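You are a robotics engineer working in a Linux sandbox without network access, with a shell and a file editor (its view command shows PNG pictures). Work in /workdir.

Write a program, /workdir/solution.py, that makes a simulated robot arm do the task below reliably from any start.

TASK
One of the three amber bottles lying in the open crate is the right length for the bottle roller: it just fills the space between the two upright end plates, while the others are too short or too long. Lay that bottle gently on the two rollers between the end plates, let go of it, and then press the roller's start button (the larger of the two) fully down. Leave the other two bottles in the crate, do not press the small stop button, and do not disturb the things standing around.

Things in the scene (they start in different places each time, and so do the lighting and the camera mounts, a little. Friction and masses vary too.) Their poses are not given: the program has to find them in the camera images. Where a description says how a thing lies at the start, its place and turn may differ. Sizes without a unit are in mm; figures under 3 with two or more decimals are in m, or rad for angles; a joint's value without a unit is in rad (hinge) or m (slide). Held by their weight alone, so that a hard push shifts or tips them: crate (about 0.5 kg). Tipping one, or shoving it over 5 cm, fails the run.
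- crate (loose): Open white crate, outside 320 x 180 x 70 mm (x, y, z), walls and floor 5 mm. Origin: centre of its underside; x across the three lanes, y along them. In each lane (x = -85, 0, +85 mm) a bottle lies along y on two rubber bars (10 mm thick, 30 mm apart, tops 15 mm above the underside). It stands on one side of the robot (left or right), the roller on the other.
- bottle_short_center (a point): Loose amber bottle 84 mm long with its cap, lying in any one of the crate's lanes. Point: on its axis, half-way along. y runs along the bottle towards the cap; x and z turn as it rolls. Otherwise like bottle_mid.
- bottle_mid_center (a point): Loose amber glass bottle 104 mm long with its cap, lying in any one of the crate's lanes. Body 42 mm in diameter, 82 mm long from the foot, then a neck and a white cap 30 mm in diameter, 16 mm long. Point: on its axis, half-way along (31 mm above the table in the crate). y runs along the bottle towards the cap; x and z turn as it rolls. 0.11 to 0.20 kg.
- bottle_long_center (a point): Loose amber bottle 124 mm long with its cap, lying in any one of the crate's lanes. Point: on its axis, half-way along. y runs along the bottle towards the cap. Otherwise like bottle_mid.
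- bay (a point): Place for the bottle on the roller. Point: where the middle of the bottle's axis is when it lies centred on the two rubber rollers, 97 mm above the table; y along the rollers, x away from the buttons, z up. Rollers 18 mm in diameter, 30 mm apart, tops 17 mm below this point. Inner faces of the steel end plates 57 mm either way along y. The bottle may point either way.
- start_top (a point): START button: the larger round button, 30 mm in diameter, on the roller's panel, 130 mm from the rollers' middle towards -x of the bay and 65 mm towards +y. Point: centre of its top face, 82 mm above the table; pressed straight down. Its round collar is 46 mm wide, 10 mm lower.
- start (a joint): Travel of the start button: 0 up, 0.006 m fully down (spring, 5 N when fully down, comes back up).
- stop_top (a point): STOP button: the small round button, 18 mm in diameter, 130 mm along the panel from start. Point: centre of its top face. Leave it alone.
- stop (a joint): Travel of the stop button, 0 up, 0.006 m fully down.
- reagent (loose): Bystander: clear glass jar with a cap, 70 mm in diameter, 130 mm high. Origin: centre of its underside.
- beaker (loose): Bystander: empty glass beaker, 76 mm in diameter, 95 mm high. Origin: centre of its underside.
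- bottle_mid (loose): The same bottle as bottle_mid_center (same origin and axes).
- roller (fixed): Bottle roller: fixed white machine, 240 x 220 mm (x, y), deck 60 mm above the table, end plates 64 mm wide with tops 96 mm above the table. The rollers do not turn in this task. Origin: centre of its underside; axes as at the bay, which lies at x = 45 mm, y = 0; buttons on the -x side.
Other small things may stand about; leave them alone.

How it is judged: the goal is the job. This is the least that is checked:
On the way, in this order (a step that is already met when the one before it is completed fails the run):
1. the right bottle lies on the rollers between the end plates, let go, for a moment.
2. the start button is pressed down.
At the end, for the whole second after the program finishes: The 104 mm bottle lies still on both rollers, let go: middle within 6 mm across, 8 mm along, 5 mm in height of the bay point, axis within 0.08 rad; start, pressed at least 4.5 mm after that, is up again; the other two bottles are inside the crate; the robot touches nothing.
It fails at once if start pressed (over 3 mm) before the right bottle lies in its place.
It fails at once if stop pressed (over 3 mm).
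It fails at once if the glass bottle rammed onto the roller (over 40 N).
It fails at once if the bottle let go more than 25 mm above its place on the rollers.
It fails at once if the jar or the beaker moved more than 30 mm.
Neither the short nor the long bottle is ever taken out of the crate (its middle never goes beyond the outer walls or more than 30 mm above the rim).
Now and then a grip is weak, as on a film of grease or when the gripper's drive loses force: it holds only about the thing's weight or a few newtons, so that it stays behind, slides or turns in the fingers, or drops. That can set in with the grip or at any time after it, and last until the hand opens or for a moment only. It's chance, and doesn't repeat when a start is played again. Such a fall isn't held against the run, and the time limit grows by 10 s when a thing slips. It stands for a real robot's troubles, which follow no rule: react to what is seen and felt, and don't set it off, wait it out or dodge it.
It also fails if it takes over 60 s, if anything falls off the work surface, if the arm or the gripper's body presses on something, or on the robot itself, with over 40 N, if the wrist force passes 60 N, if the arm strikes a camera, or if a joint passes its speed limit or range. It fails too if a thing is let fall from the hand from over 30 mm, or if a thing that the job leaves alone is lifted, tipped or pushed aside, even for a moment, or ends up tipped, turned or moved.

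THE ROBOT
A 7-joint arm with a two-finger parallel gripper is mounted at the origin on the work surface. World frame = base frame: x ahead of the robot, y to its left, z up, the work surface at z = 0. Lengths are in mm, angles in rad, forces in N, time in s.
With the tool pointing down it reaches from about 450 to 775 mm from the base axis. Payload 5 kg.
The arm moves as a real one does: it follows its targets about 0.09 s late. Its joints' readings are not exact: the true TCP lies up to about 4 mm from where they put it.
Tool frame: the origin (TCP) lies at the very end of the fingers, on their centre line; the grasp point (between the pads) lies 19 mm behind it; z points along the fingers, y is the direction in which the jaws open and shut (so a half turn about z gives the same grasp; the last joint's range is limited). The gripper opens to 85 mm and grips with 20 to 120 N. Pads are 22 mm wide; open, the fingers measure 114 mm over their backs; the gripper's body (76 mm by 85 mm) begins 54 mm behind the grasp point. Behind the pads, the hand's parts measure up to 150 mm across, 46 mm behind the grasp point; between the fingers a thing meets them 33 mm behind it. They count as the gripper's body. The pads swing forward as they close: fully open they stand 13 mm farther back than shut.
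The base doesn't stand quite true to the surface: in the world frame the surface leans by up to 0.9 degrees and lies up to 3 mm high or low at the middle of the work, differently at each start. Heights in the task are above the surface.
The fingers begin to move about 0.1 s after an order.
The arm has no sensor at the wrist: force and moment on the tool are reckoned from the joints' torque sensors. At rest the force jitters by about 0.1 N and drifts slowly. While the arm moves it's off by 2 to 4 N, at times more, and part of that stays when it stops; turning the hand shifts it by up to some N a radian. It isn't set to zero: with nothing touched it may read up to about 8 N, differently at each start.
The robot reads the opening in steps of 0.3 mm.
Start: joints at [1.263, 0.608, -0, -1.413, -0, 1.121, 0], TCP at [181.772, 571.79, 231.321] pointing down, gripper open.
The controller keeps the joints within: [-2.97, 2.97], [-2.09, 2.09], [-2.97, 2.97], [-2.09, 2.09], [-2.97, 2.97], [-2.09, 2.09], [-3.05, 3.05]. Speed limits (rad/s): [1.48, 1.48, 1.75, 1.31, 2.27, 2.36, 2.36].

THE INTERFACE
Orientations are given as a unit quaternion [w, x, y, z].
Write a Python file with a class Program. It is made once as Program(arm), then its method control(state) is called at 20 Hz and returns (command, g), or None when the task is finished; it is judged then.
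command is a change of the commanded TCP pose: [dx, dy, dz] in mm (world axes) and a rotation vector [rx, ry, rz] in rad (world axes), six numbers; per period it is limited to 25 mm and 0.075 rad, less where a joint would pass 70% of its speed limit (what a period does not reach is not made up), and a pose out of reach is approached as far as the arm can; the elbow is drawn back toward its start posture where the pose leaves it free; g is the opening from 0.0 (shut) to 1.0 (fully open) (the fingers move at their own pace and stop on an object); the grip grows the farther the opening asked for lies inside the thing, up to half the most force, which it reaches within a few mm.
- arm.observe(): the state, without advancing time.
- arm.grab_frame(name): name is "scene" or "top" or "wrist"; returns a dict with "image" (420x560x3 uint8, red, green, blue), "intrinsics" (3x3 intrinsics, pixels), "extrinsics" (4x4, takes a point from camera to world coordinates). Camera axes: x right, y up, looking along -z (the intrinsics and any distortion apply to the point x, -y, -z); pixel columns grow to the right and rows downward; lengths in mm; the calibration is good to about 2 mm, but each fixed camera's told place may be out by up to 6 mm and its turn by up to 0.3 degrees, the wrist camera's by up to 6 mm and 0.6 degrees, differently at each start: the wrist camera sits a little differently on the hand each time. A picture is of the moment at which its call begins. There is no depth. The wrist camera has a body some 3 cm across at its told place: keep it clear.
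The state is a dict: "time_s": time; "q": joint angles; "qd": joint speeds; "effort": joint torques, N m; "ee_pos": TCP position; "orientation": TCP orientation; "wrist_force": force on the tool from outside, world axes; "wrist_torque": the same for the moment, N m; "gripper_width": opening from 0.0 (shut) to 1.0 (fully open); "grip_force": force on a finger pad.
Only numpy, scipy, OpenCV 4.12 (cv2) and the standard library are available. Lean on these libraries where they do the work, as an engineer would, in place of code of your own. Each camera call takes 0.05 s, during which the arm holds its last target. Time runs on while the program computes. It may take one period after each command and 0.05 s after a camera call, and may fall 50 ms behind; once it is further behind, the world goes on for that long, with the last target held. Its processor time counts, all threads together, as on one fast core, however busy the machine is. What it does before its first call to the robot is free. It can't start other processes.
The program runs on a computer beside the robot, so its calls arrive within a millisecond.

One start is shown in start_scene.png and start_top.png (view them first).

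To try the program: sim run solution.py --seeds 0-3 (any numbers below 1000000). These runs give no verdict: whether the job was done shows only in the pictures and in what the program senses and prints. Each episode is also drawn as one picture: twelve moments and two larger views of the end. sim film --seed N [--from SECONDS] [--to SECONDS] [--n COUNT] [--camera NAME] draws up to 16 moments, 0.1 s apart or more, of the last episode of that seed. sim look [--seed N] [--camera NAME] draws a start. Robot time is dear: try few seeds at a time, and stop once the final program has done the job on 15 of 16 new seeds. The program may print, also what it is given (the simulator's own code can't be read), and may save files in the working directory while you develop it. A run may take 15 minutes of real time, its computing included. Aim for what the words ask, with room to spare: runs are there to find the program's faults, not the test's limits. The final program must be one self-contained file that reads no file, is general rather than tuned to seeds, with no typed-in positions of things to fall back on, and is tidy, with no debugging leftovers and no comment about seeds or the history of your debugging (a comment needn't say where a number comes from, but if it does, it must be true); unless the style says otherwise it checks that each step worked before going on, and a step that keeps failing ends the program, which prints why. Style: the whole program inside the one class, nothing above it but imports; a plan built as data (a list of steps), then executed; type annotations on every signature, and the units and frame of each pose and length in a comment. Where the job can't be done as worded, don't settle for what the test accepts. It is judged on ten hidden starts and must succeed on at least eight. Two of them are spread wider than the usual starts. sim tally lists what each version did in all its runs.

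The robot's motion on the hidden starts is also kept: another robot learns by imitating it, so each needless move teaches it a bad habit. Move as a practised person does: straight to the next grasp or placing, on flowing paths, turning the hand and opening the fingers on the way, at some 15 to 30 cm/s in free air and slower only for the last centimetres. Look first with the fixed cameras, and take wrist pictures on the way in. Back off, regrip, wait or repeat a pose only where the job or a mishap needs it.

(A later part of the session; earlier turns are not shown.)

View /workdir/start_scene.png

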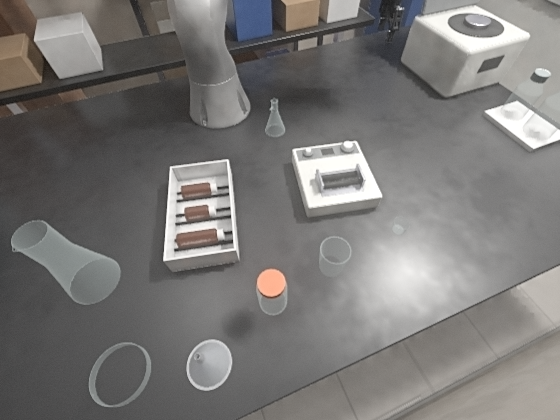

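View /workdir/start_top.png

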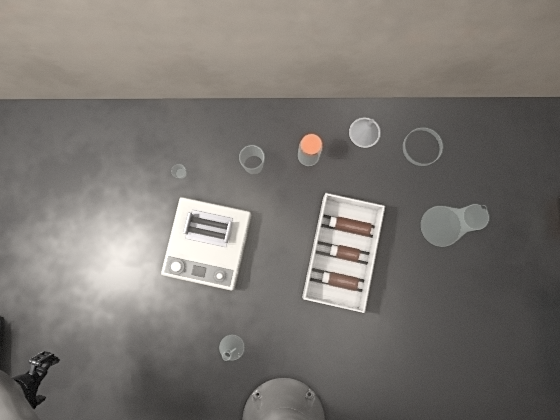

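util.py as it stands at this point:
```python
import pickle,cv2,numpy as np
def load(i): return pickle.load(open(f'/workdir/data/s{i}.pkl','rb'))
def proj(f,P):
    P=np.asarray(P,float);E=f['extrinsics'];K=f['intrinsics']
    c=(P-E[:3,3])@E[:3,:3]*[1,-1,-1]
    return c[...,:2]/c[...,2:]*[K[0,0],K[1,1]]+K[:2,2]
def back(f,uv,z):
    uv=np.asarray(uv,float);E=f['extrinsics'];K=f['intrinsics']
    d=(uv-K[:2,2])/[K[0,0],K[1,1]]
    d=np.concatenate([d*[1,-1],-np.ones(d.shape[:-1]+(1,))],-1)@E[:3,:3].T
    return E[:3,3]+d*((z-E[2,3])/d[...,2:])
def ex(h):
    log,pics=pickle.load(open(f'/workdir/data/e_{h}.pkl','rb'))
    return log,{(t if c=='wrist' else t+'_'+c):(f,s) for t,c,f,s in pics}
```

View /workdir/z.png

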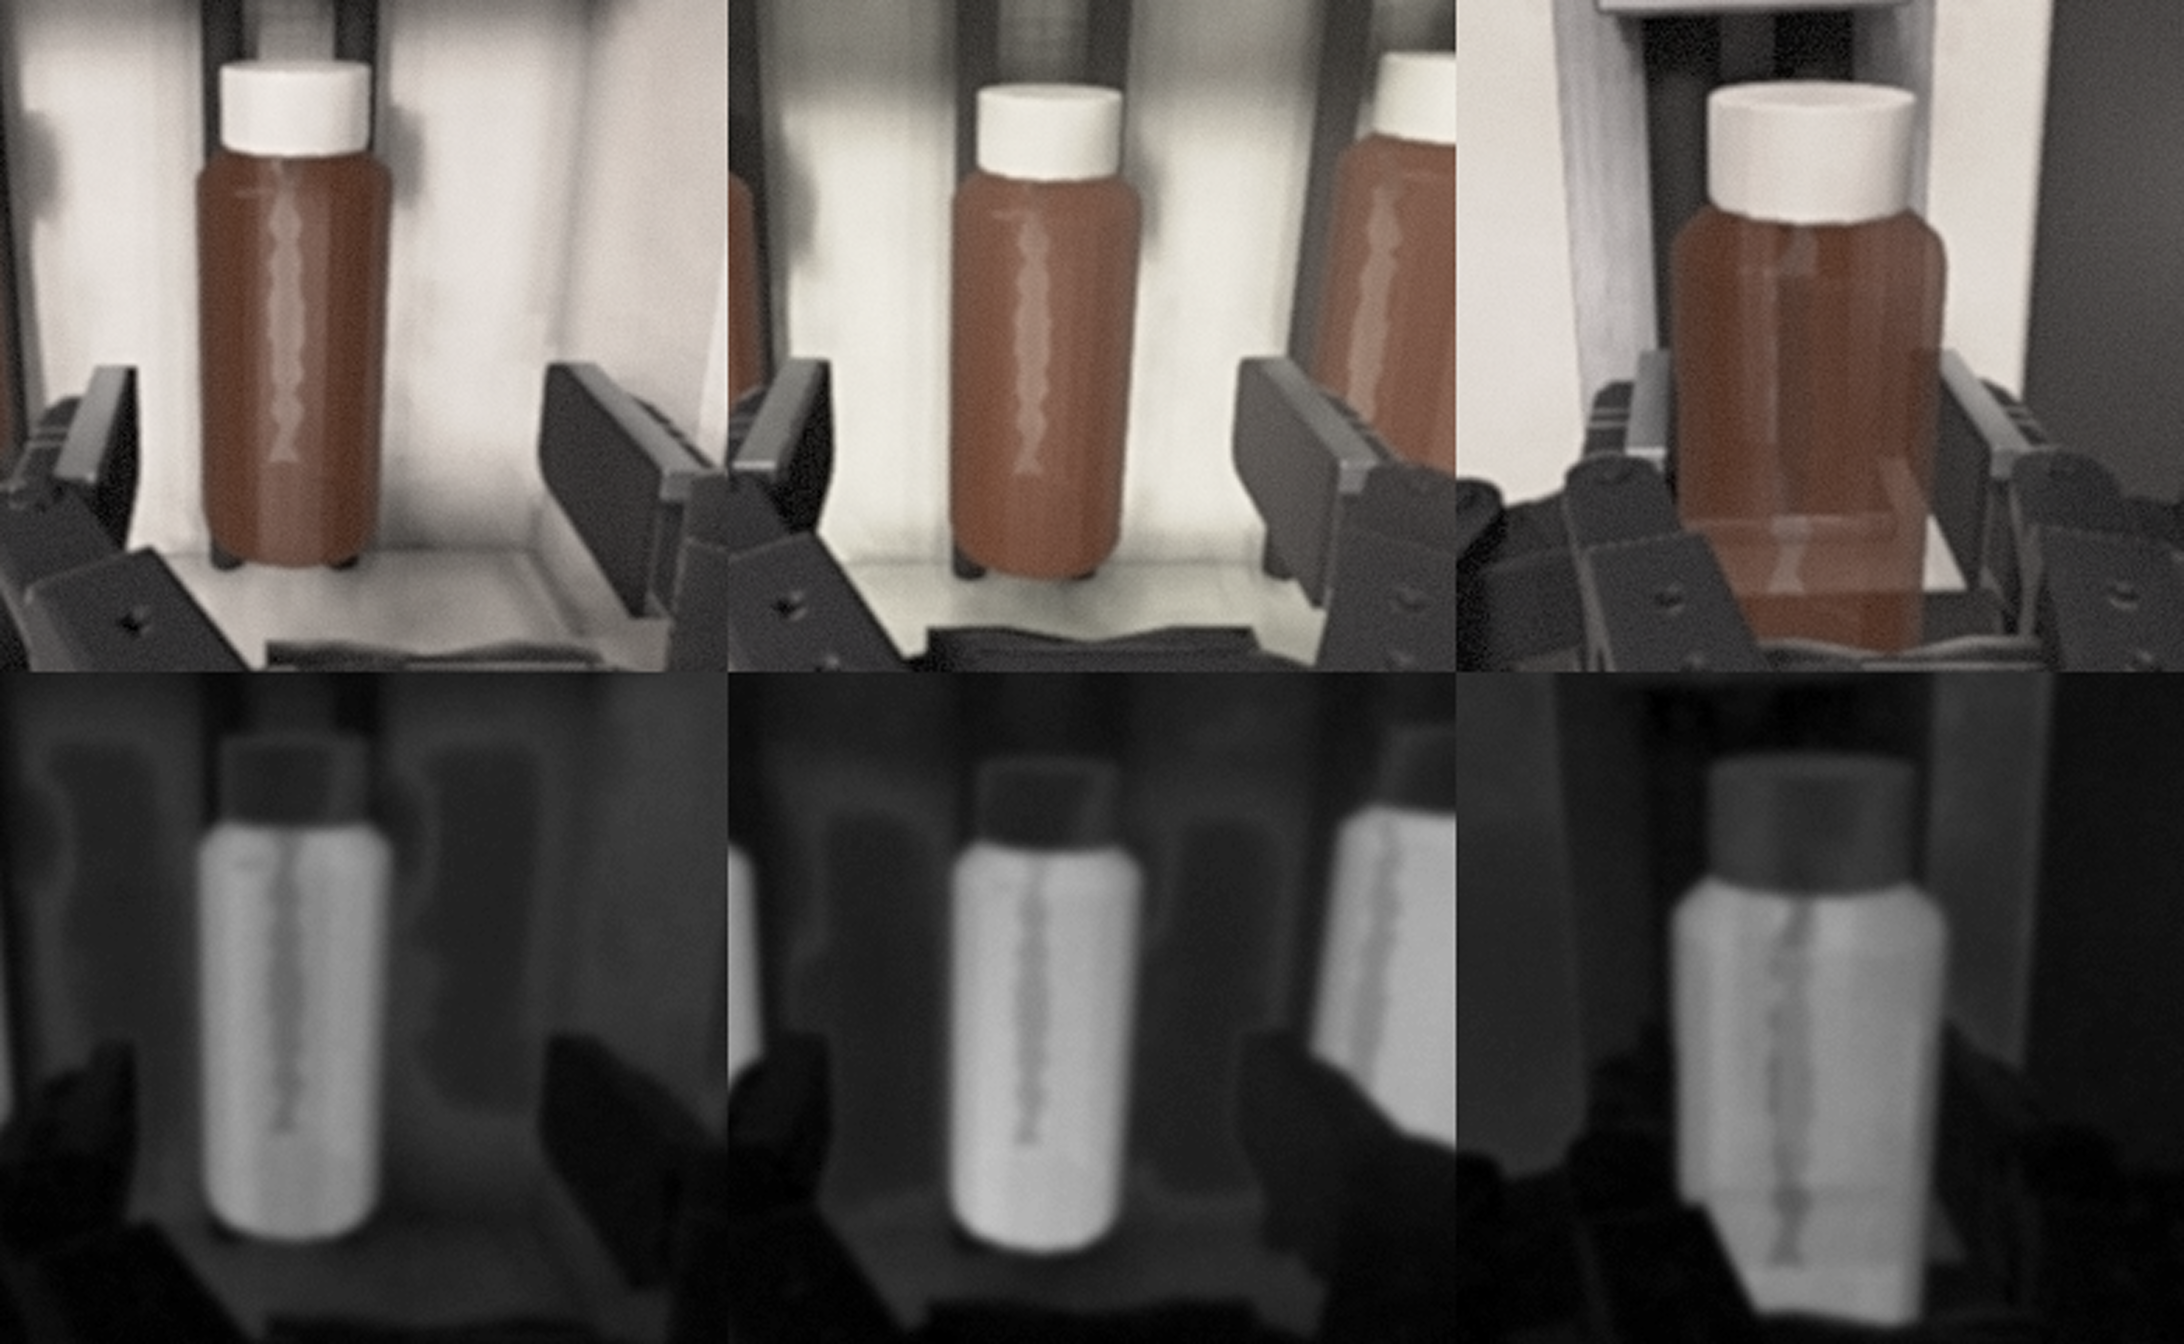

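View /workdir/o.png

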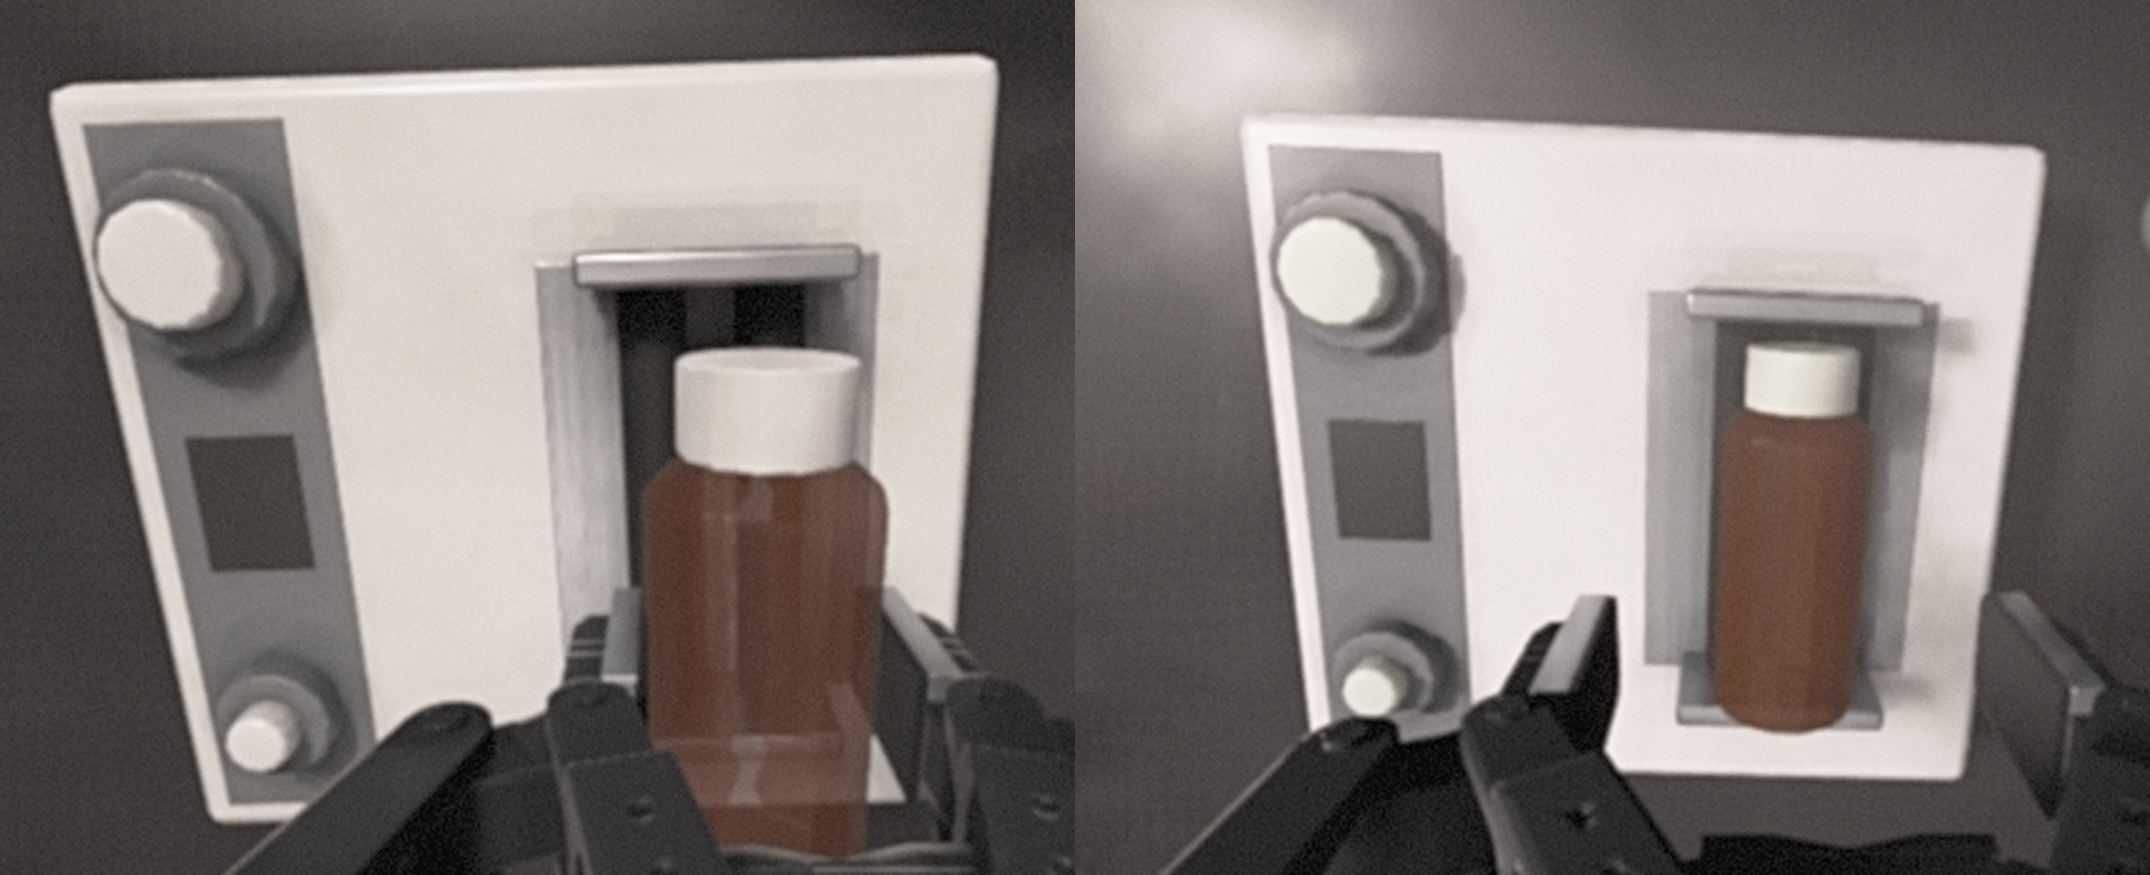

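```bash
cd /workdir; cat > dev.py <<'E'
from util import *
from scipy.optimize import least_squares
from scipy.spatial.transform import Rotation as R
np.set_printoptions(precision=2,suppress=True,linewidth=200)
def seg(a,b,n):
    a=np.array(a,float);b=np.array(b,float);t=np.linspace(.08,.92,n)[:,None];p=a+(b-a)*t
    return np.stack([p,p+(b-a)/np.linalg.norm(b-a)],1)
def rect(x0,x1,y0,y1,z,n,bright):
    c=[(x0,y0,z),(x1,y0,z),(x1,y1,z),(x0,y1,z)]
    if not bright:c=c[::-1]
    return np.vstack([seg(c[i],c[(i+1)%4],n) for i in range(4)])
def circ(x,y,z,r,n,a0=0,a1=2*np.pi):
    a=np.linspace(a0,a1,n,endpoint=False)[:,None]+[0,.02]
    return np.stack([x+r*np.cos(a),y+r*np.sin(a),z+0*a],-1)
def search(img,uv,reach):
    t=uv[:,1]-uv[:,0];t/=np.linalg.norm(t,axis=1)[:,None];n=np.c_[t[:,1],-t[:,0]]
    o=np.arange(-reach-1,reach+1.01,.5);g=(uv[:,:1]+o[None,:,None]*n[:,None]).astype(np.float32)
    pr=cv2.remap(img,g[...,0],g[...,1],cv2.INTER_LINEAR,borderValue=np.nan);d=np.nan_to_num(pr[:,2:]-pr[:,:-2])
    k=d[:,1:-1].argmax(1)+1;i=np.arange(len(k));a,b,c=d[i,k-1],d[i,k],d[i,k+1]
    off=o[k+1]+.5*np.clip(.5*(a-c)/np.minimum(a-2*b+c,-1e-6),-1,1)
    return uv[:,0]+off[:,None]*n,n,b*((b>=a)&(b>=c))
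def grey(f): return cv2.GaussianBlur(cv2.cvtColor(f['image'],cv2.COLOR_RGB2GRAY).astype(np.float32),(0,0),.8)
def tool(s):
    T=np.eye(4);T[:3,:3]=R.from_quat(s['orientation'],scalar_first=True).as_matrix();T[:3,3]=s['ee_pos'];return T
def draw(f,uv,k=2,hit=None):
    im=cv2.resize(f['image'][:,:,::-1],None,fx=k,fy=k,interpolation=cv2.INTER_CUBIC)
    for p in uv: cv2.circle(im,tuple(np.round(((p+.5)*k-.5)*16).astype(int)),24,(0,255,0),-1,cv2.LINE_AA,4)
    return im
E
cat > ba.py <<'E'
from dev import *
names='deckx decky deckz px0 px1 py pz dx dy tx ty tz r1 r2 stopz platez platey k1'.split()
d0=np.array([120,110,56,-111,-59,102,60.5,14,20,42,62,61,14.5,8.5,82,95,57,0.])
def model(d):
    return np.vstack([rect(-d[0],d[0],-d[1],d[1],d[2],14,1),rect(d[3],d[4],-d[5],d[5],d[6],10,0),rect(-85-d[7],-85+d[7],-d[8],d[8],d[6],5,0),
      seg((45-d[9],-d[10],d[11]),(45-d[9],d[10],d[11]),8),seg((45+d[9],d[10],d[11]),(45+d[9],-d[10],d[11]),8),circ(-85,65,82,d[12],12,1.57,4.71),circ(-85,-65,d[14],d[13],8,1.57,4.71),seg((17,d[16],d[15]),(73,d[16],d[15]),8)])
views=[]
for k,(h,p) in enumerate((('fd2195',(566,-166,0,0,0,.09)),('688348',(542,246,0,0,0,0)))):
    _,A=ex(h)
    for t in ['bay180','bay130','bay105','opened','placed']+(['carry_mv43','app_mv61'] if k else []): views.append((k,A[t][0],grey(A[t][0])))
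x=np.r_[d0,566,-166,0,0,0,.09,0,0,0,542,246,0,0,0,0,0,0,0];n=len(d0)
sig=np.r_[.01,.01,[5]*(n-3),.05,[20,20,10,.02,.02,.1,.01,.01,.01]*2];x0=x.copy()
def pr(x,k,f):
    p=x[n+9*k:n+9*k+9];f=dict(f);E=f['extrinsics'].copy();E[:3,:3]=E[:3,:3]@R.from_rotvec(p[6:]).as_matrix();f['extrinsics']=E
    uv=proj(f,model(x[:n])@R.from_rotvec(p[3:6]).as_matrix().T+p[:3]);c=f['intrinsics'][:2,2]
    return c+(uv-c)*(1+x[n-1]*(((uv-c)/306.8)**2).sum(-1,keepdims=True))
for reach in (14,8,5,3,2,2):
    M=[]
    for k,f,g in views:
        uv=pr(x,k,f);q,nn,b=search(g,uv,reach);M.append((q,nn,(b>4)*(uv[:,0,1]<290)))
    def res(x): return np.concatenate([w*((pr(x,k,f)[:,0]-q)*nn).sum(1) for (k,f,g),(q,nn,w) in zip(views,M)]+[(x-x0)/sig*.3])
    r=least_squares(res,x,loss='cauchy',f_scale=reach/6,x_scale=sig);x=r.x
    print(np.median(abs(r.fun[r.fun!=0])))
print(dict(zip(names,x[:n].round(3).tolist())));print(x[n:].reshape(2,9)*[1,1,1,57,57,57,57,57,57])
ims=[draw(f,pr(x,k,f)[:,0]) for k,f,g in (views[1],views[4],views[6],views[10])]
cv2.imwrite('z.png',np.vstack([np.hstack(ims[:2]),np.hstack(ims[2:])]))
E
python3 ba.py
```

View /workdir/z.png

```text
0.7251187924432508
0.40689248545731227
0.34748844884593205
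0.30201336498781484
0.27531511121314034
0.2668559400213255
{'deckx': 119.999, 'decky': 109.713, 'deckz': 57.264, 'px0': -114.486, 'px1': -63.375, 'py': 101.111, 'pz': 53.722, 'dx': 21.224, 'dy': 17.702, 'tx': 44.77, 'ty': 62.021, 'tz': 64.863, 'r1': 14.387, 'r2': 9.018, 'stopz': 81.777, 'platez': -881.006, 'platey': 36.35, 'k1': 0.001}
[[ 563.75 -167.17    3.08    0.2     0.4     6.84   -0.38   -0.24   -0.07]
 [ 540.11  238.99   -0.09    0.33    1.3    -2.33    0.11   -0.15   -0.06]]
```

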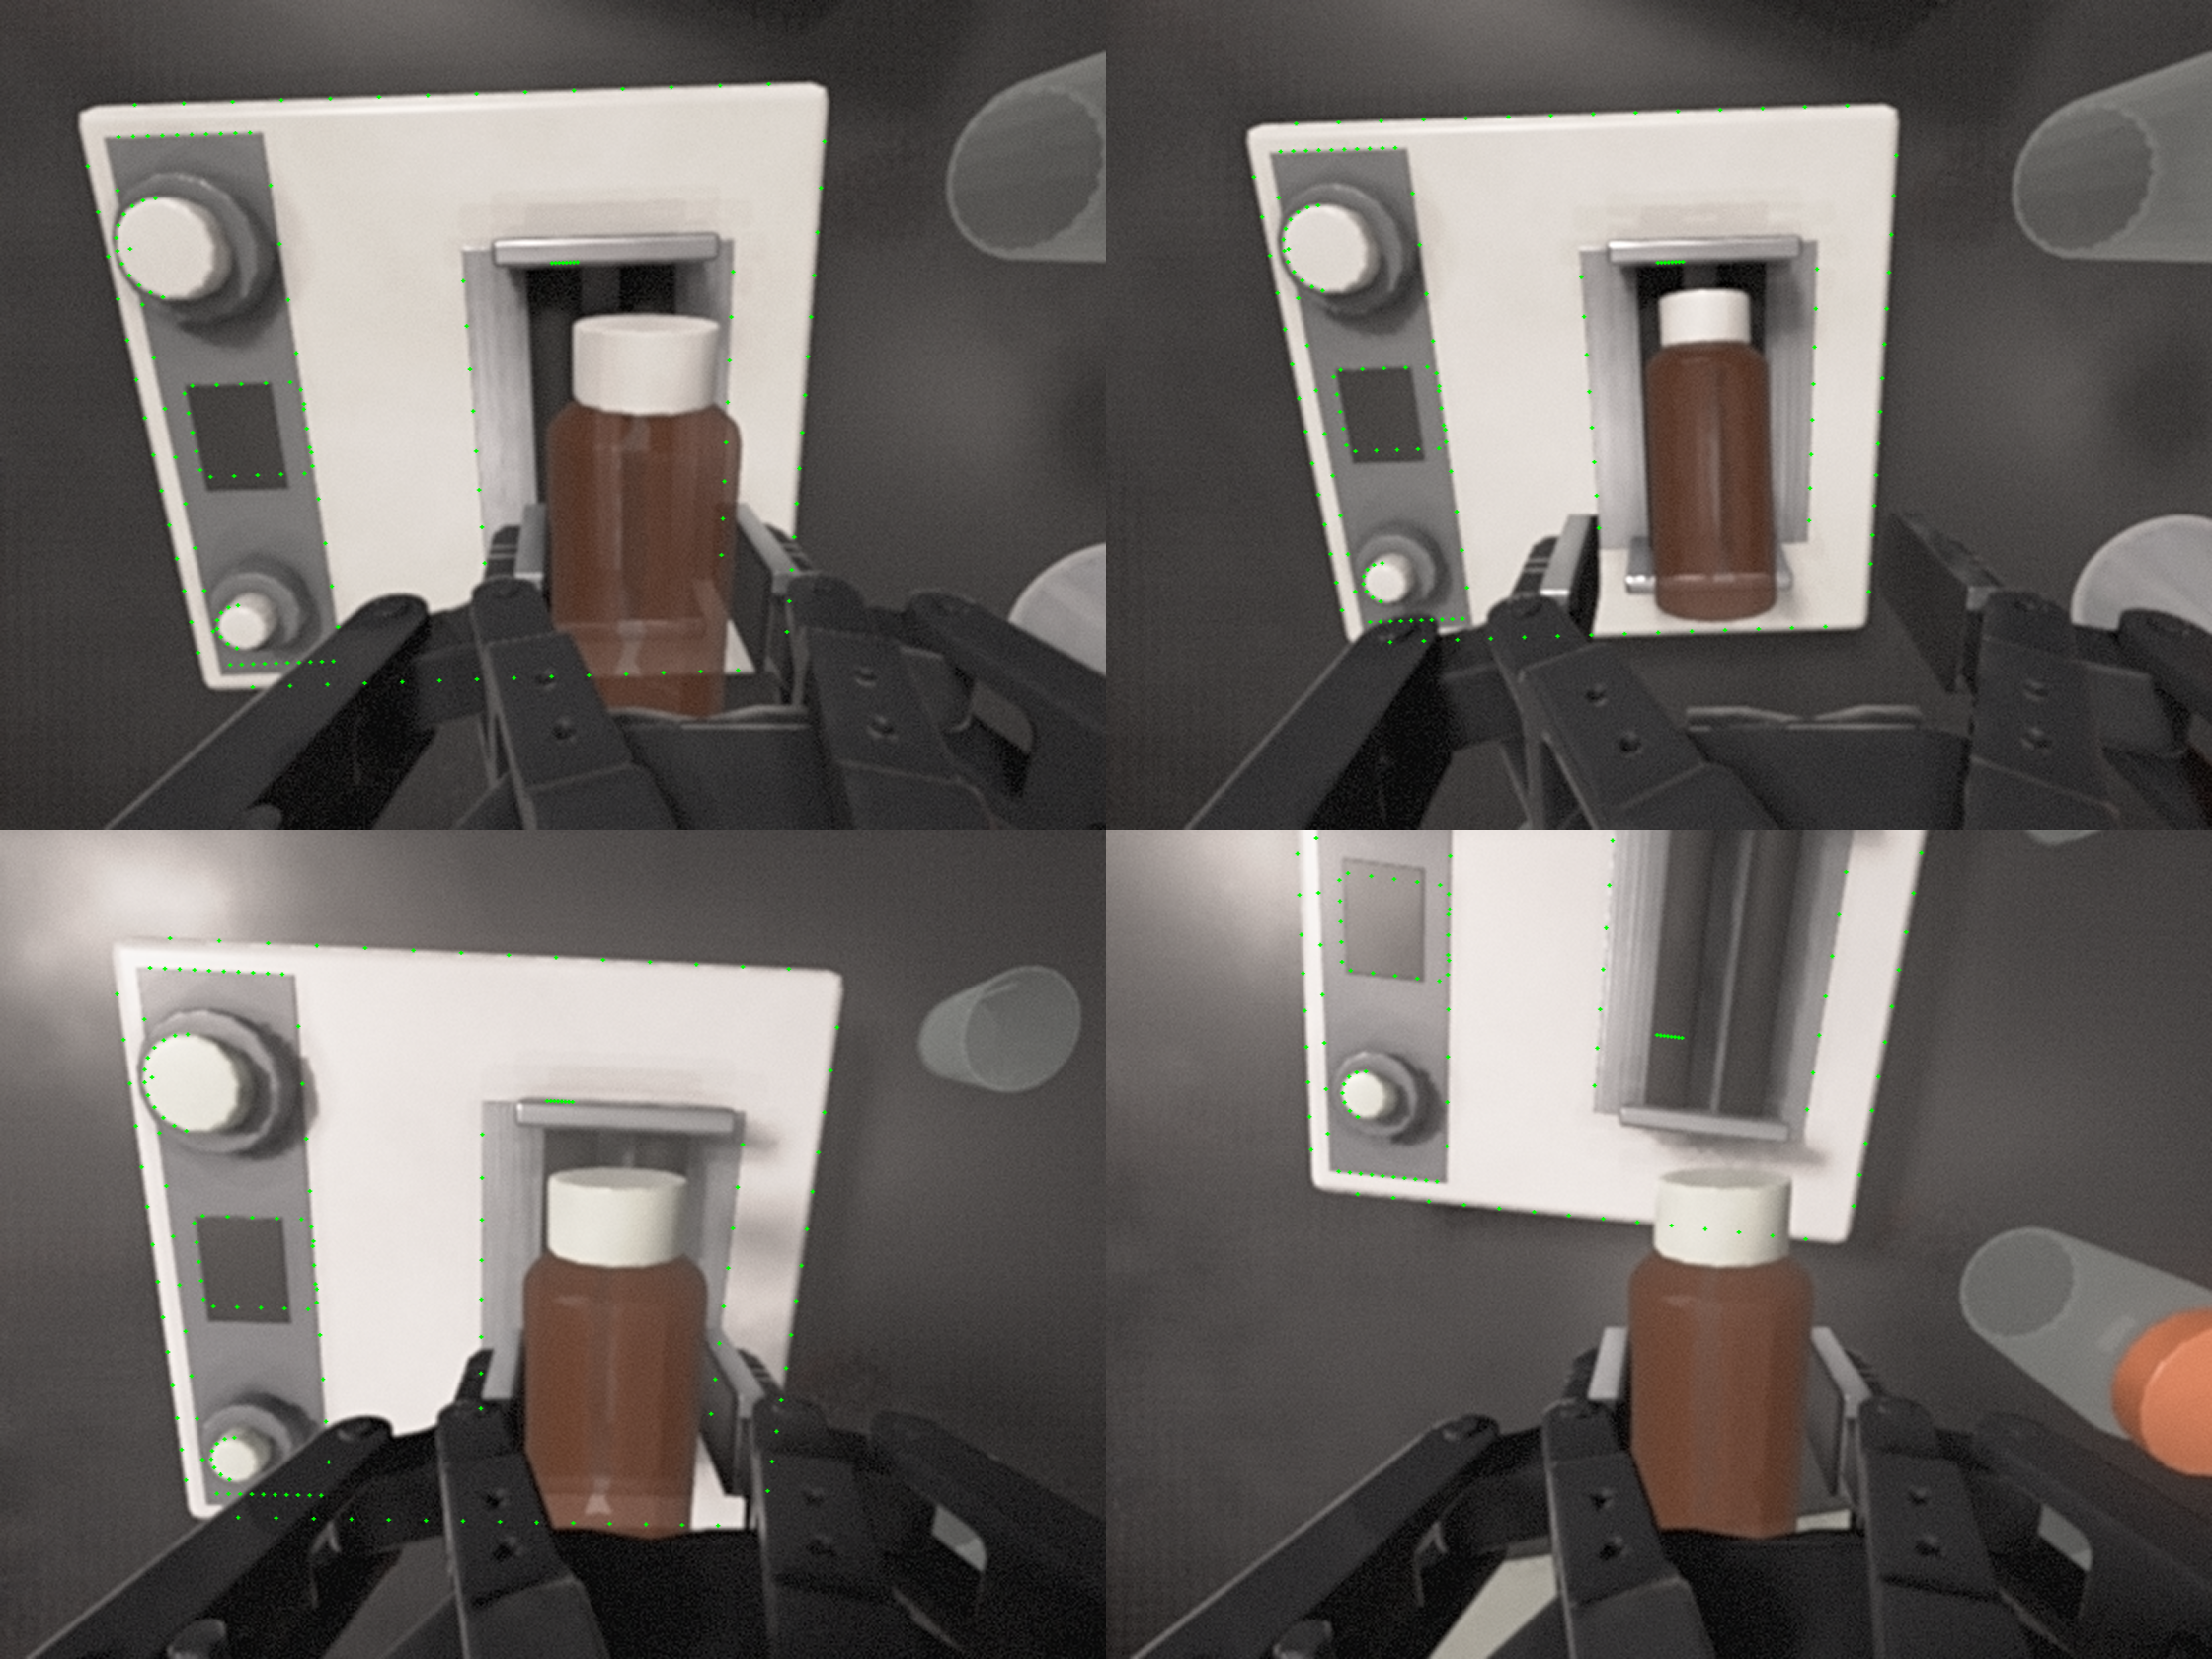

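```bash
cd /workdir; python3 - <<'E'
t=open('ba.py').read()
t=t.replace("d0=np.array([120,110,56,-111,-59,102,60.5,14,20,42,62,61,14.5,8.5,82,95,57,0.])","d0=np.array([120,110,56,-112,-60,100,60.5,15,20,45,62,61,14.5,9,82,95,57,0.,-87])").replace("platey k1'","platey k1 dcx'")
t=t.replace("rect(-85-d[7],-85+d[7]","rect(d[18]-d[7],d[18]+d[7]").replace("x[n-1]","x[17]")
t=t.replace("x0=x.copy()","x0=x.copy();sig[[17,18]]=.02,3;free=np.ones(len(x),bool);free[[0,1,6,15,16]]=0")
t=t.replace("r=least_squares(res,x,loss='cauchy',f_scale=reach/6,x_scale=sig);x=r.x","""def rr(y):
        z=x.copy();z[free]=y;return res(z)
    r=least_squares(rr,x[free],loss='soft_l1',f_scale=reach/8,x_scale=sig[free]);x[free]=r.x""")
t=t.replace("566,-166,0,0,0,.09,0,0,0,542,246,0,0,0,0,","563.7,-167,0,0,0,.119,0,0,0,540,239,0,0,0,-.04,").replace("(14,8,5,3,2,2)","(8,6,5,3,2,2)")
open('ba.py','w').write(t)
E
python3 ba.py
```

View /workdir/z.png

```text
0.28581791152628105
0.2786434049336462
0.2701135014833457
0.2582100450314341
0.26099939119776444
0.2592712315527722
{'deckx': 120.0, 'decky': 110.0, 'deckz': 55.295, 'px0': -109.496, 'px1': -60.064, 'py': 99.757, 'pz': 60.5, 'dx': 15.006, 'dy': 19.886, 'tx': 44.977, 'ty': 62.153, 'tz': 62.446, 'r1': 13.734, 'r2': 8.885, 'stopz': 79.333, 'platez': 95.0, 'platey': 57.0, 'k1': 0.004, 'dcx': -85.208}
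[[ 565.08 -167.14    4.43   -0.06    0.28    6.99   -0.3    -0.48   -0.09]
 [ 541.04  237.28    2.04   -0.66    1.32   -2.15   -0.11   -0.34   -0.06]]
```

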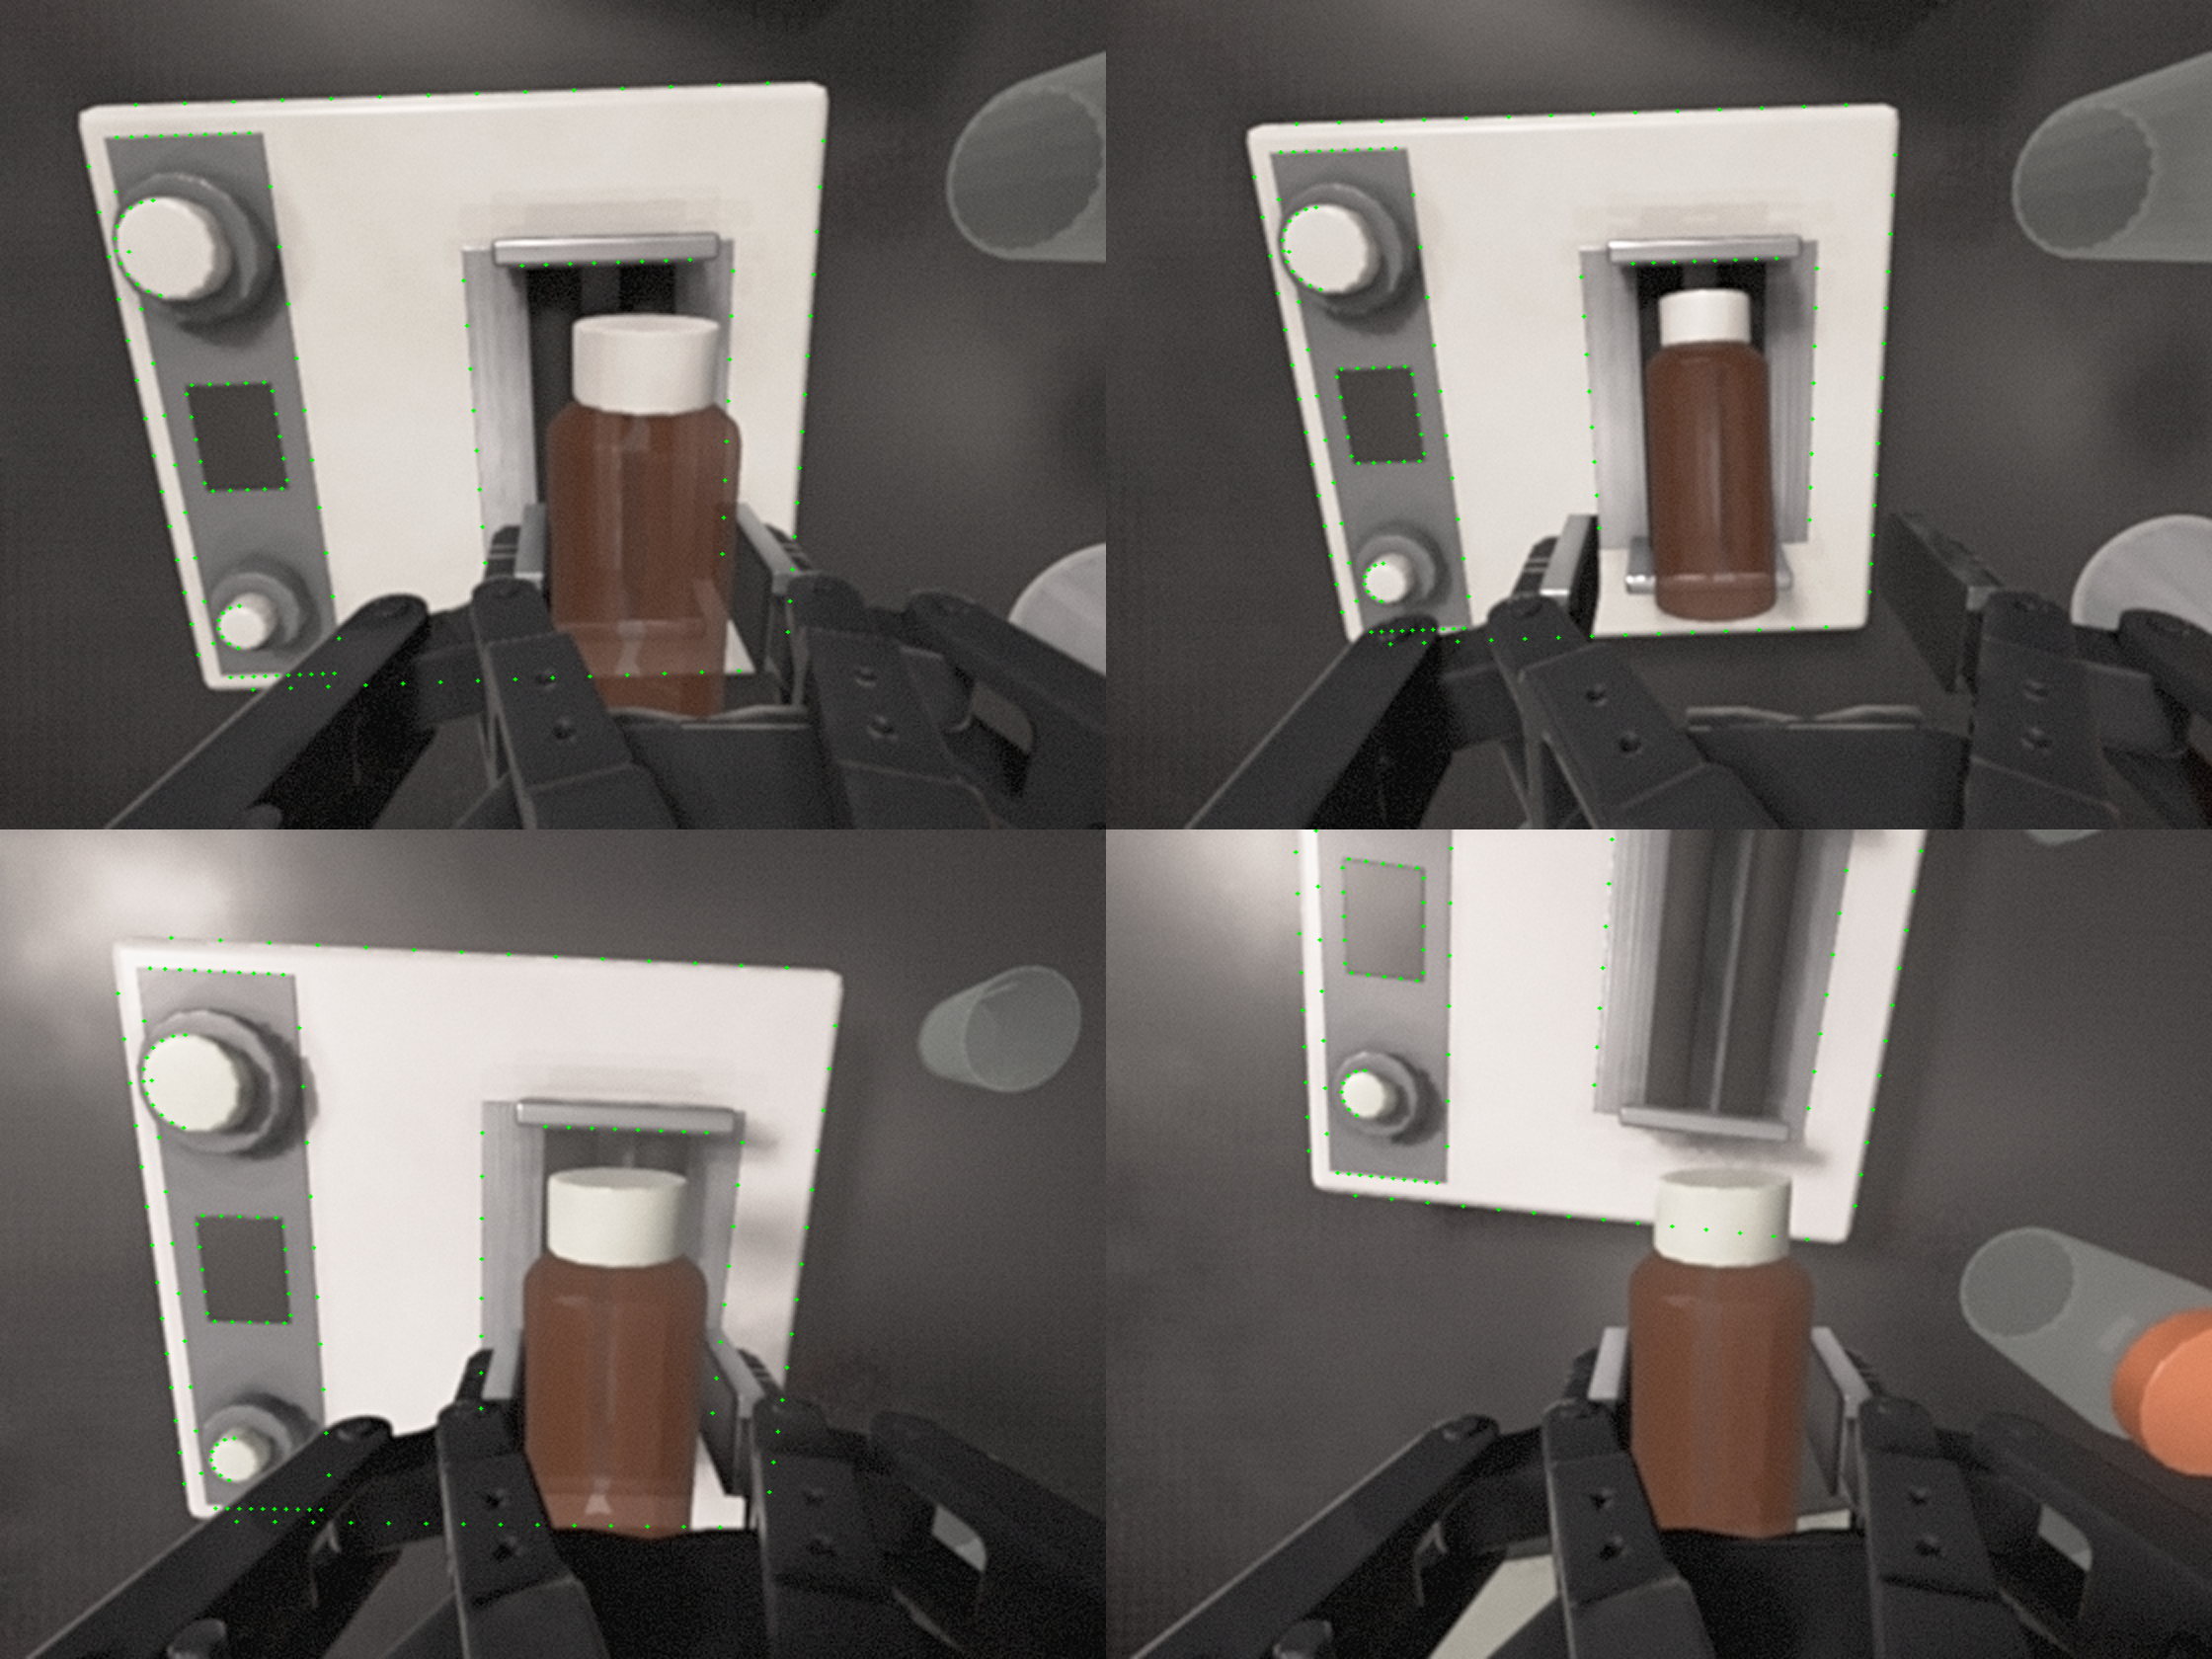

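```bash
cd /workdir; cat > ba2.py <<'E'
from dev import *
# hand frame: x to camera, z up, y = -tool y
def hand(s): return tool(s)@np.diag([1,-1,-1,1])
def inhand(f,s):
    g=dict(f);g['extrinsics']=np.linalg.inv(hand(s))@f['extrinsics'];return g
names='thick palmx palmz palmy0 palmy1'.split()
d0=np.array([7.,17,72,20,-20])
def model(d):
    h=34;t=7.1;out=[]
    for sy in (1,-1):
        c=[(11,h+d[0],t+22),(11,h+d[0],t),(11,h,t),(-11,h,t),(-11,h,t+(20 if sy<0 else 14))]
        c=np.array(c)*[1,sy,1]
        if sy<0:c=c[::-1]
        out+=[seg(c[i],c[i+1],7) for i in range(4)]
    return np.vstack(out)[:,::-1]*1
ims=[]
for h in ('fd2195','688348'):
    _,A=ex(h)
    for t in ('above170','above70','at'):
        f=inhand(*A[t]);g=grey(f);x=np.zeros(3)
        for flip in (0,):
            M=model(d0)[:,::-1] if flip else model(d0)
            best=max(((search(g,proj(f,M+[a,b,0]),1)[2].clip(0,10).sum(),a,b) for a in range(-8,9) for b in range(-8,9)))
            x=np.array([*best[1:],0.])
            for reach in (3,2,2):
                q,n,b=search(g,proj(f,M+x),reach)
                r=least_squares(lambda x:((proj(f,M+x)[:,0]-q)*n).sum(1)*(b>3),x,loss='soft_l1',f_scale=.4);x=r.x
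            print(h,t,best,x,(b>3).mean(),np.median(abs(r.fun)))
        ims.append(draw(f,proj(f,M+x)[:,0],4)[950:1500,800:1900])
cv2.imwrite('z.png',np.hstack([np.vstack(ims[:3]),np.vstack(ims[3:])]))
E
python3 ba2.py
```

View /workdir/z.png

```text
fd2195 above170 (np.float32(154.93259), -2, -2) [-2.42 -1.47  2.48] 0.4107142857142857 0.0
fd2195 above70 (np.float32(118.91647), 3, 5) [ 3.29  4.83 -1.35] 0.30357142857142855 0.0
fd2195 at (np.float32(132.46568), -4, -3) [-3.74 -3.24  4.74] 0.32142857142857145 0.0
688348 above170 (np.float32(145.33269), 2, 8) [ 2.3   8.28 -0.89] 0.39285714285714285 0.0
688348 above70 (np.float32(115.85251), -8, -2) [-8.24 -1.96 -1.11] 0.23214285714285715 0.0
688348 at (np.float32(113.35437), -7, -1) [-8.47 -2.35  8.37] 0.23214285714285715 0.0
```

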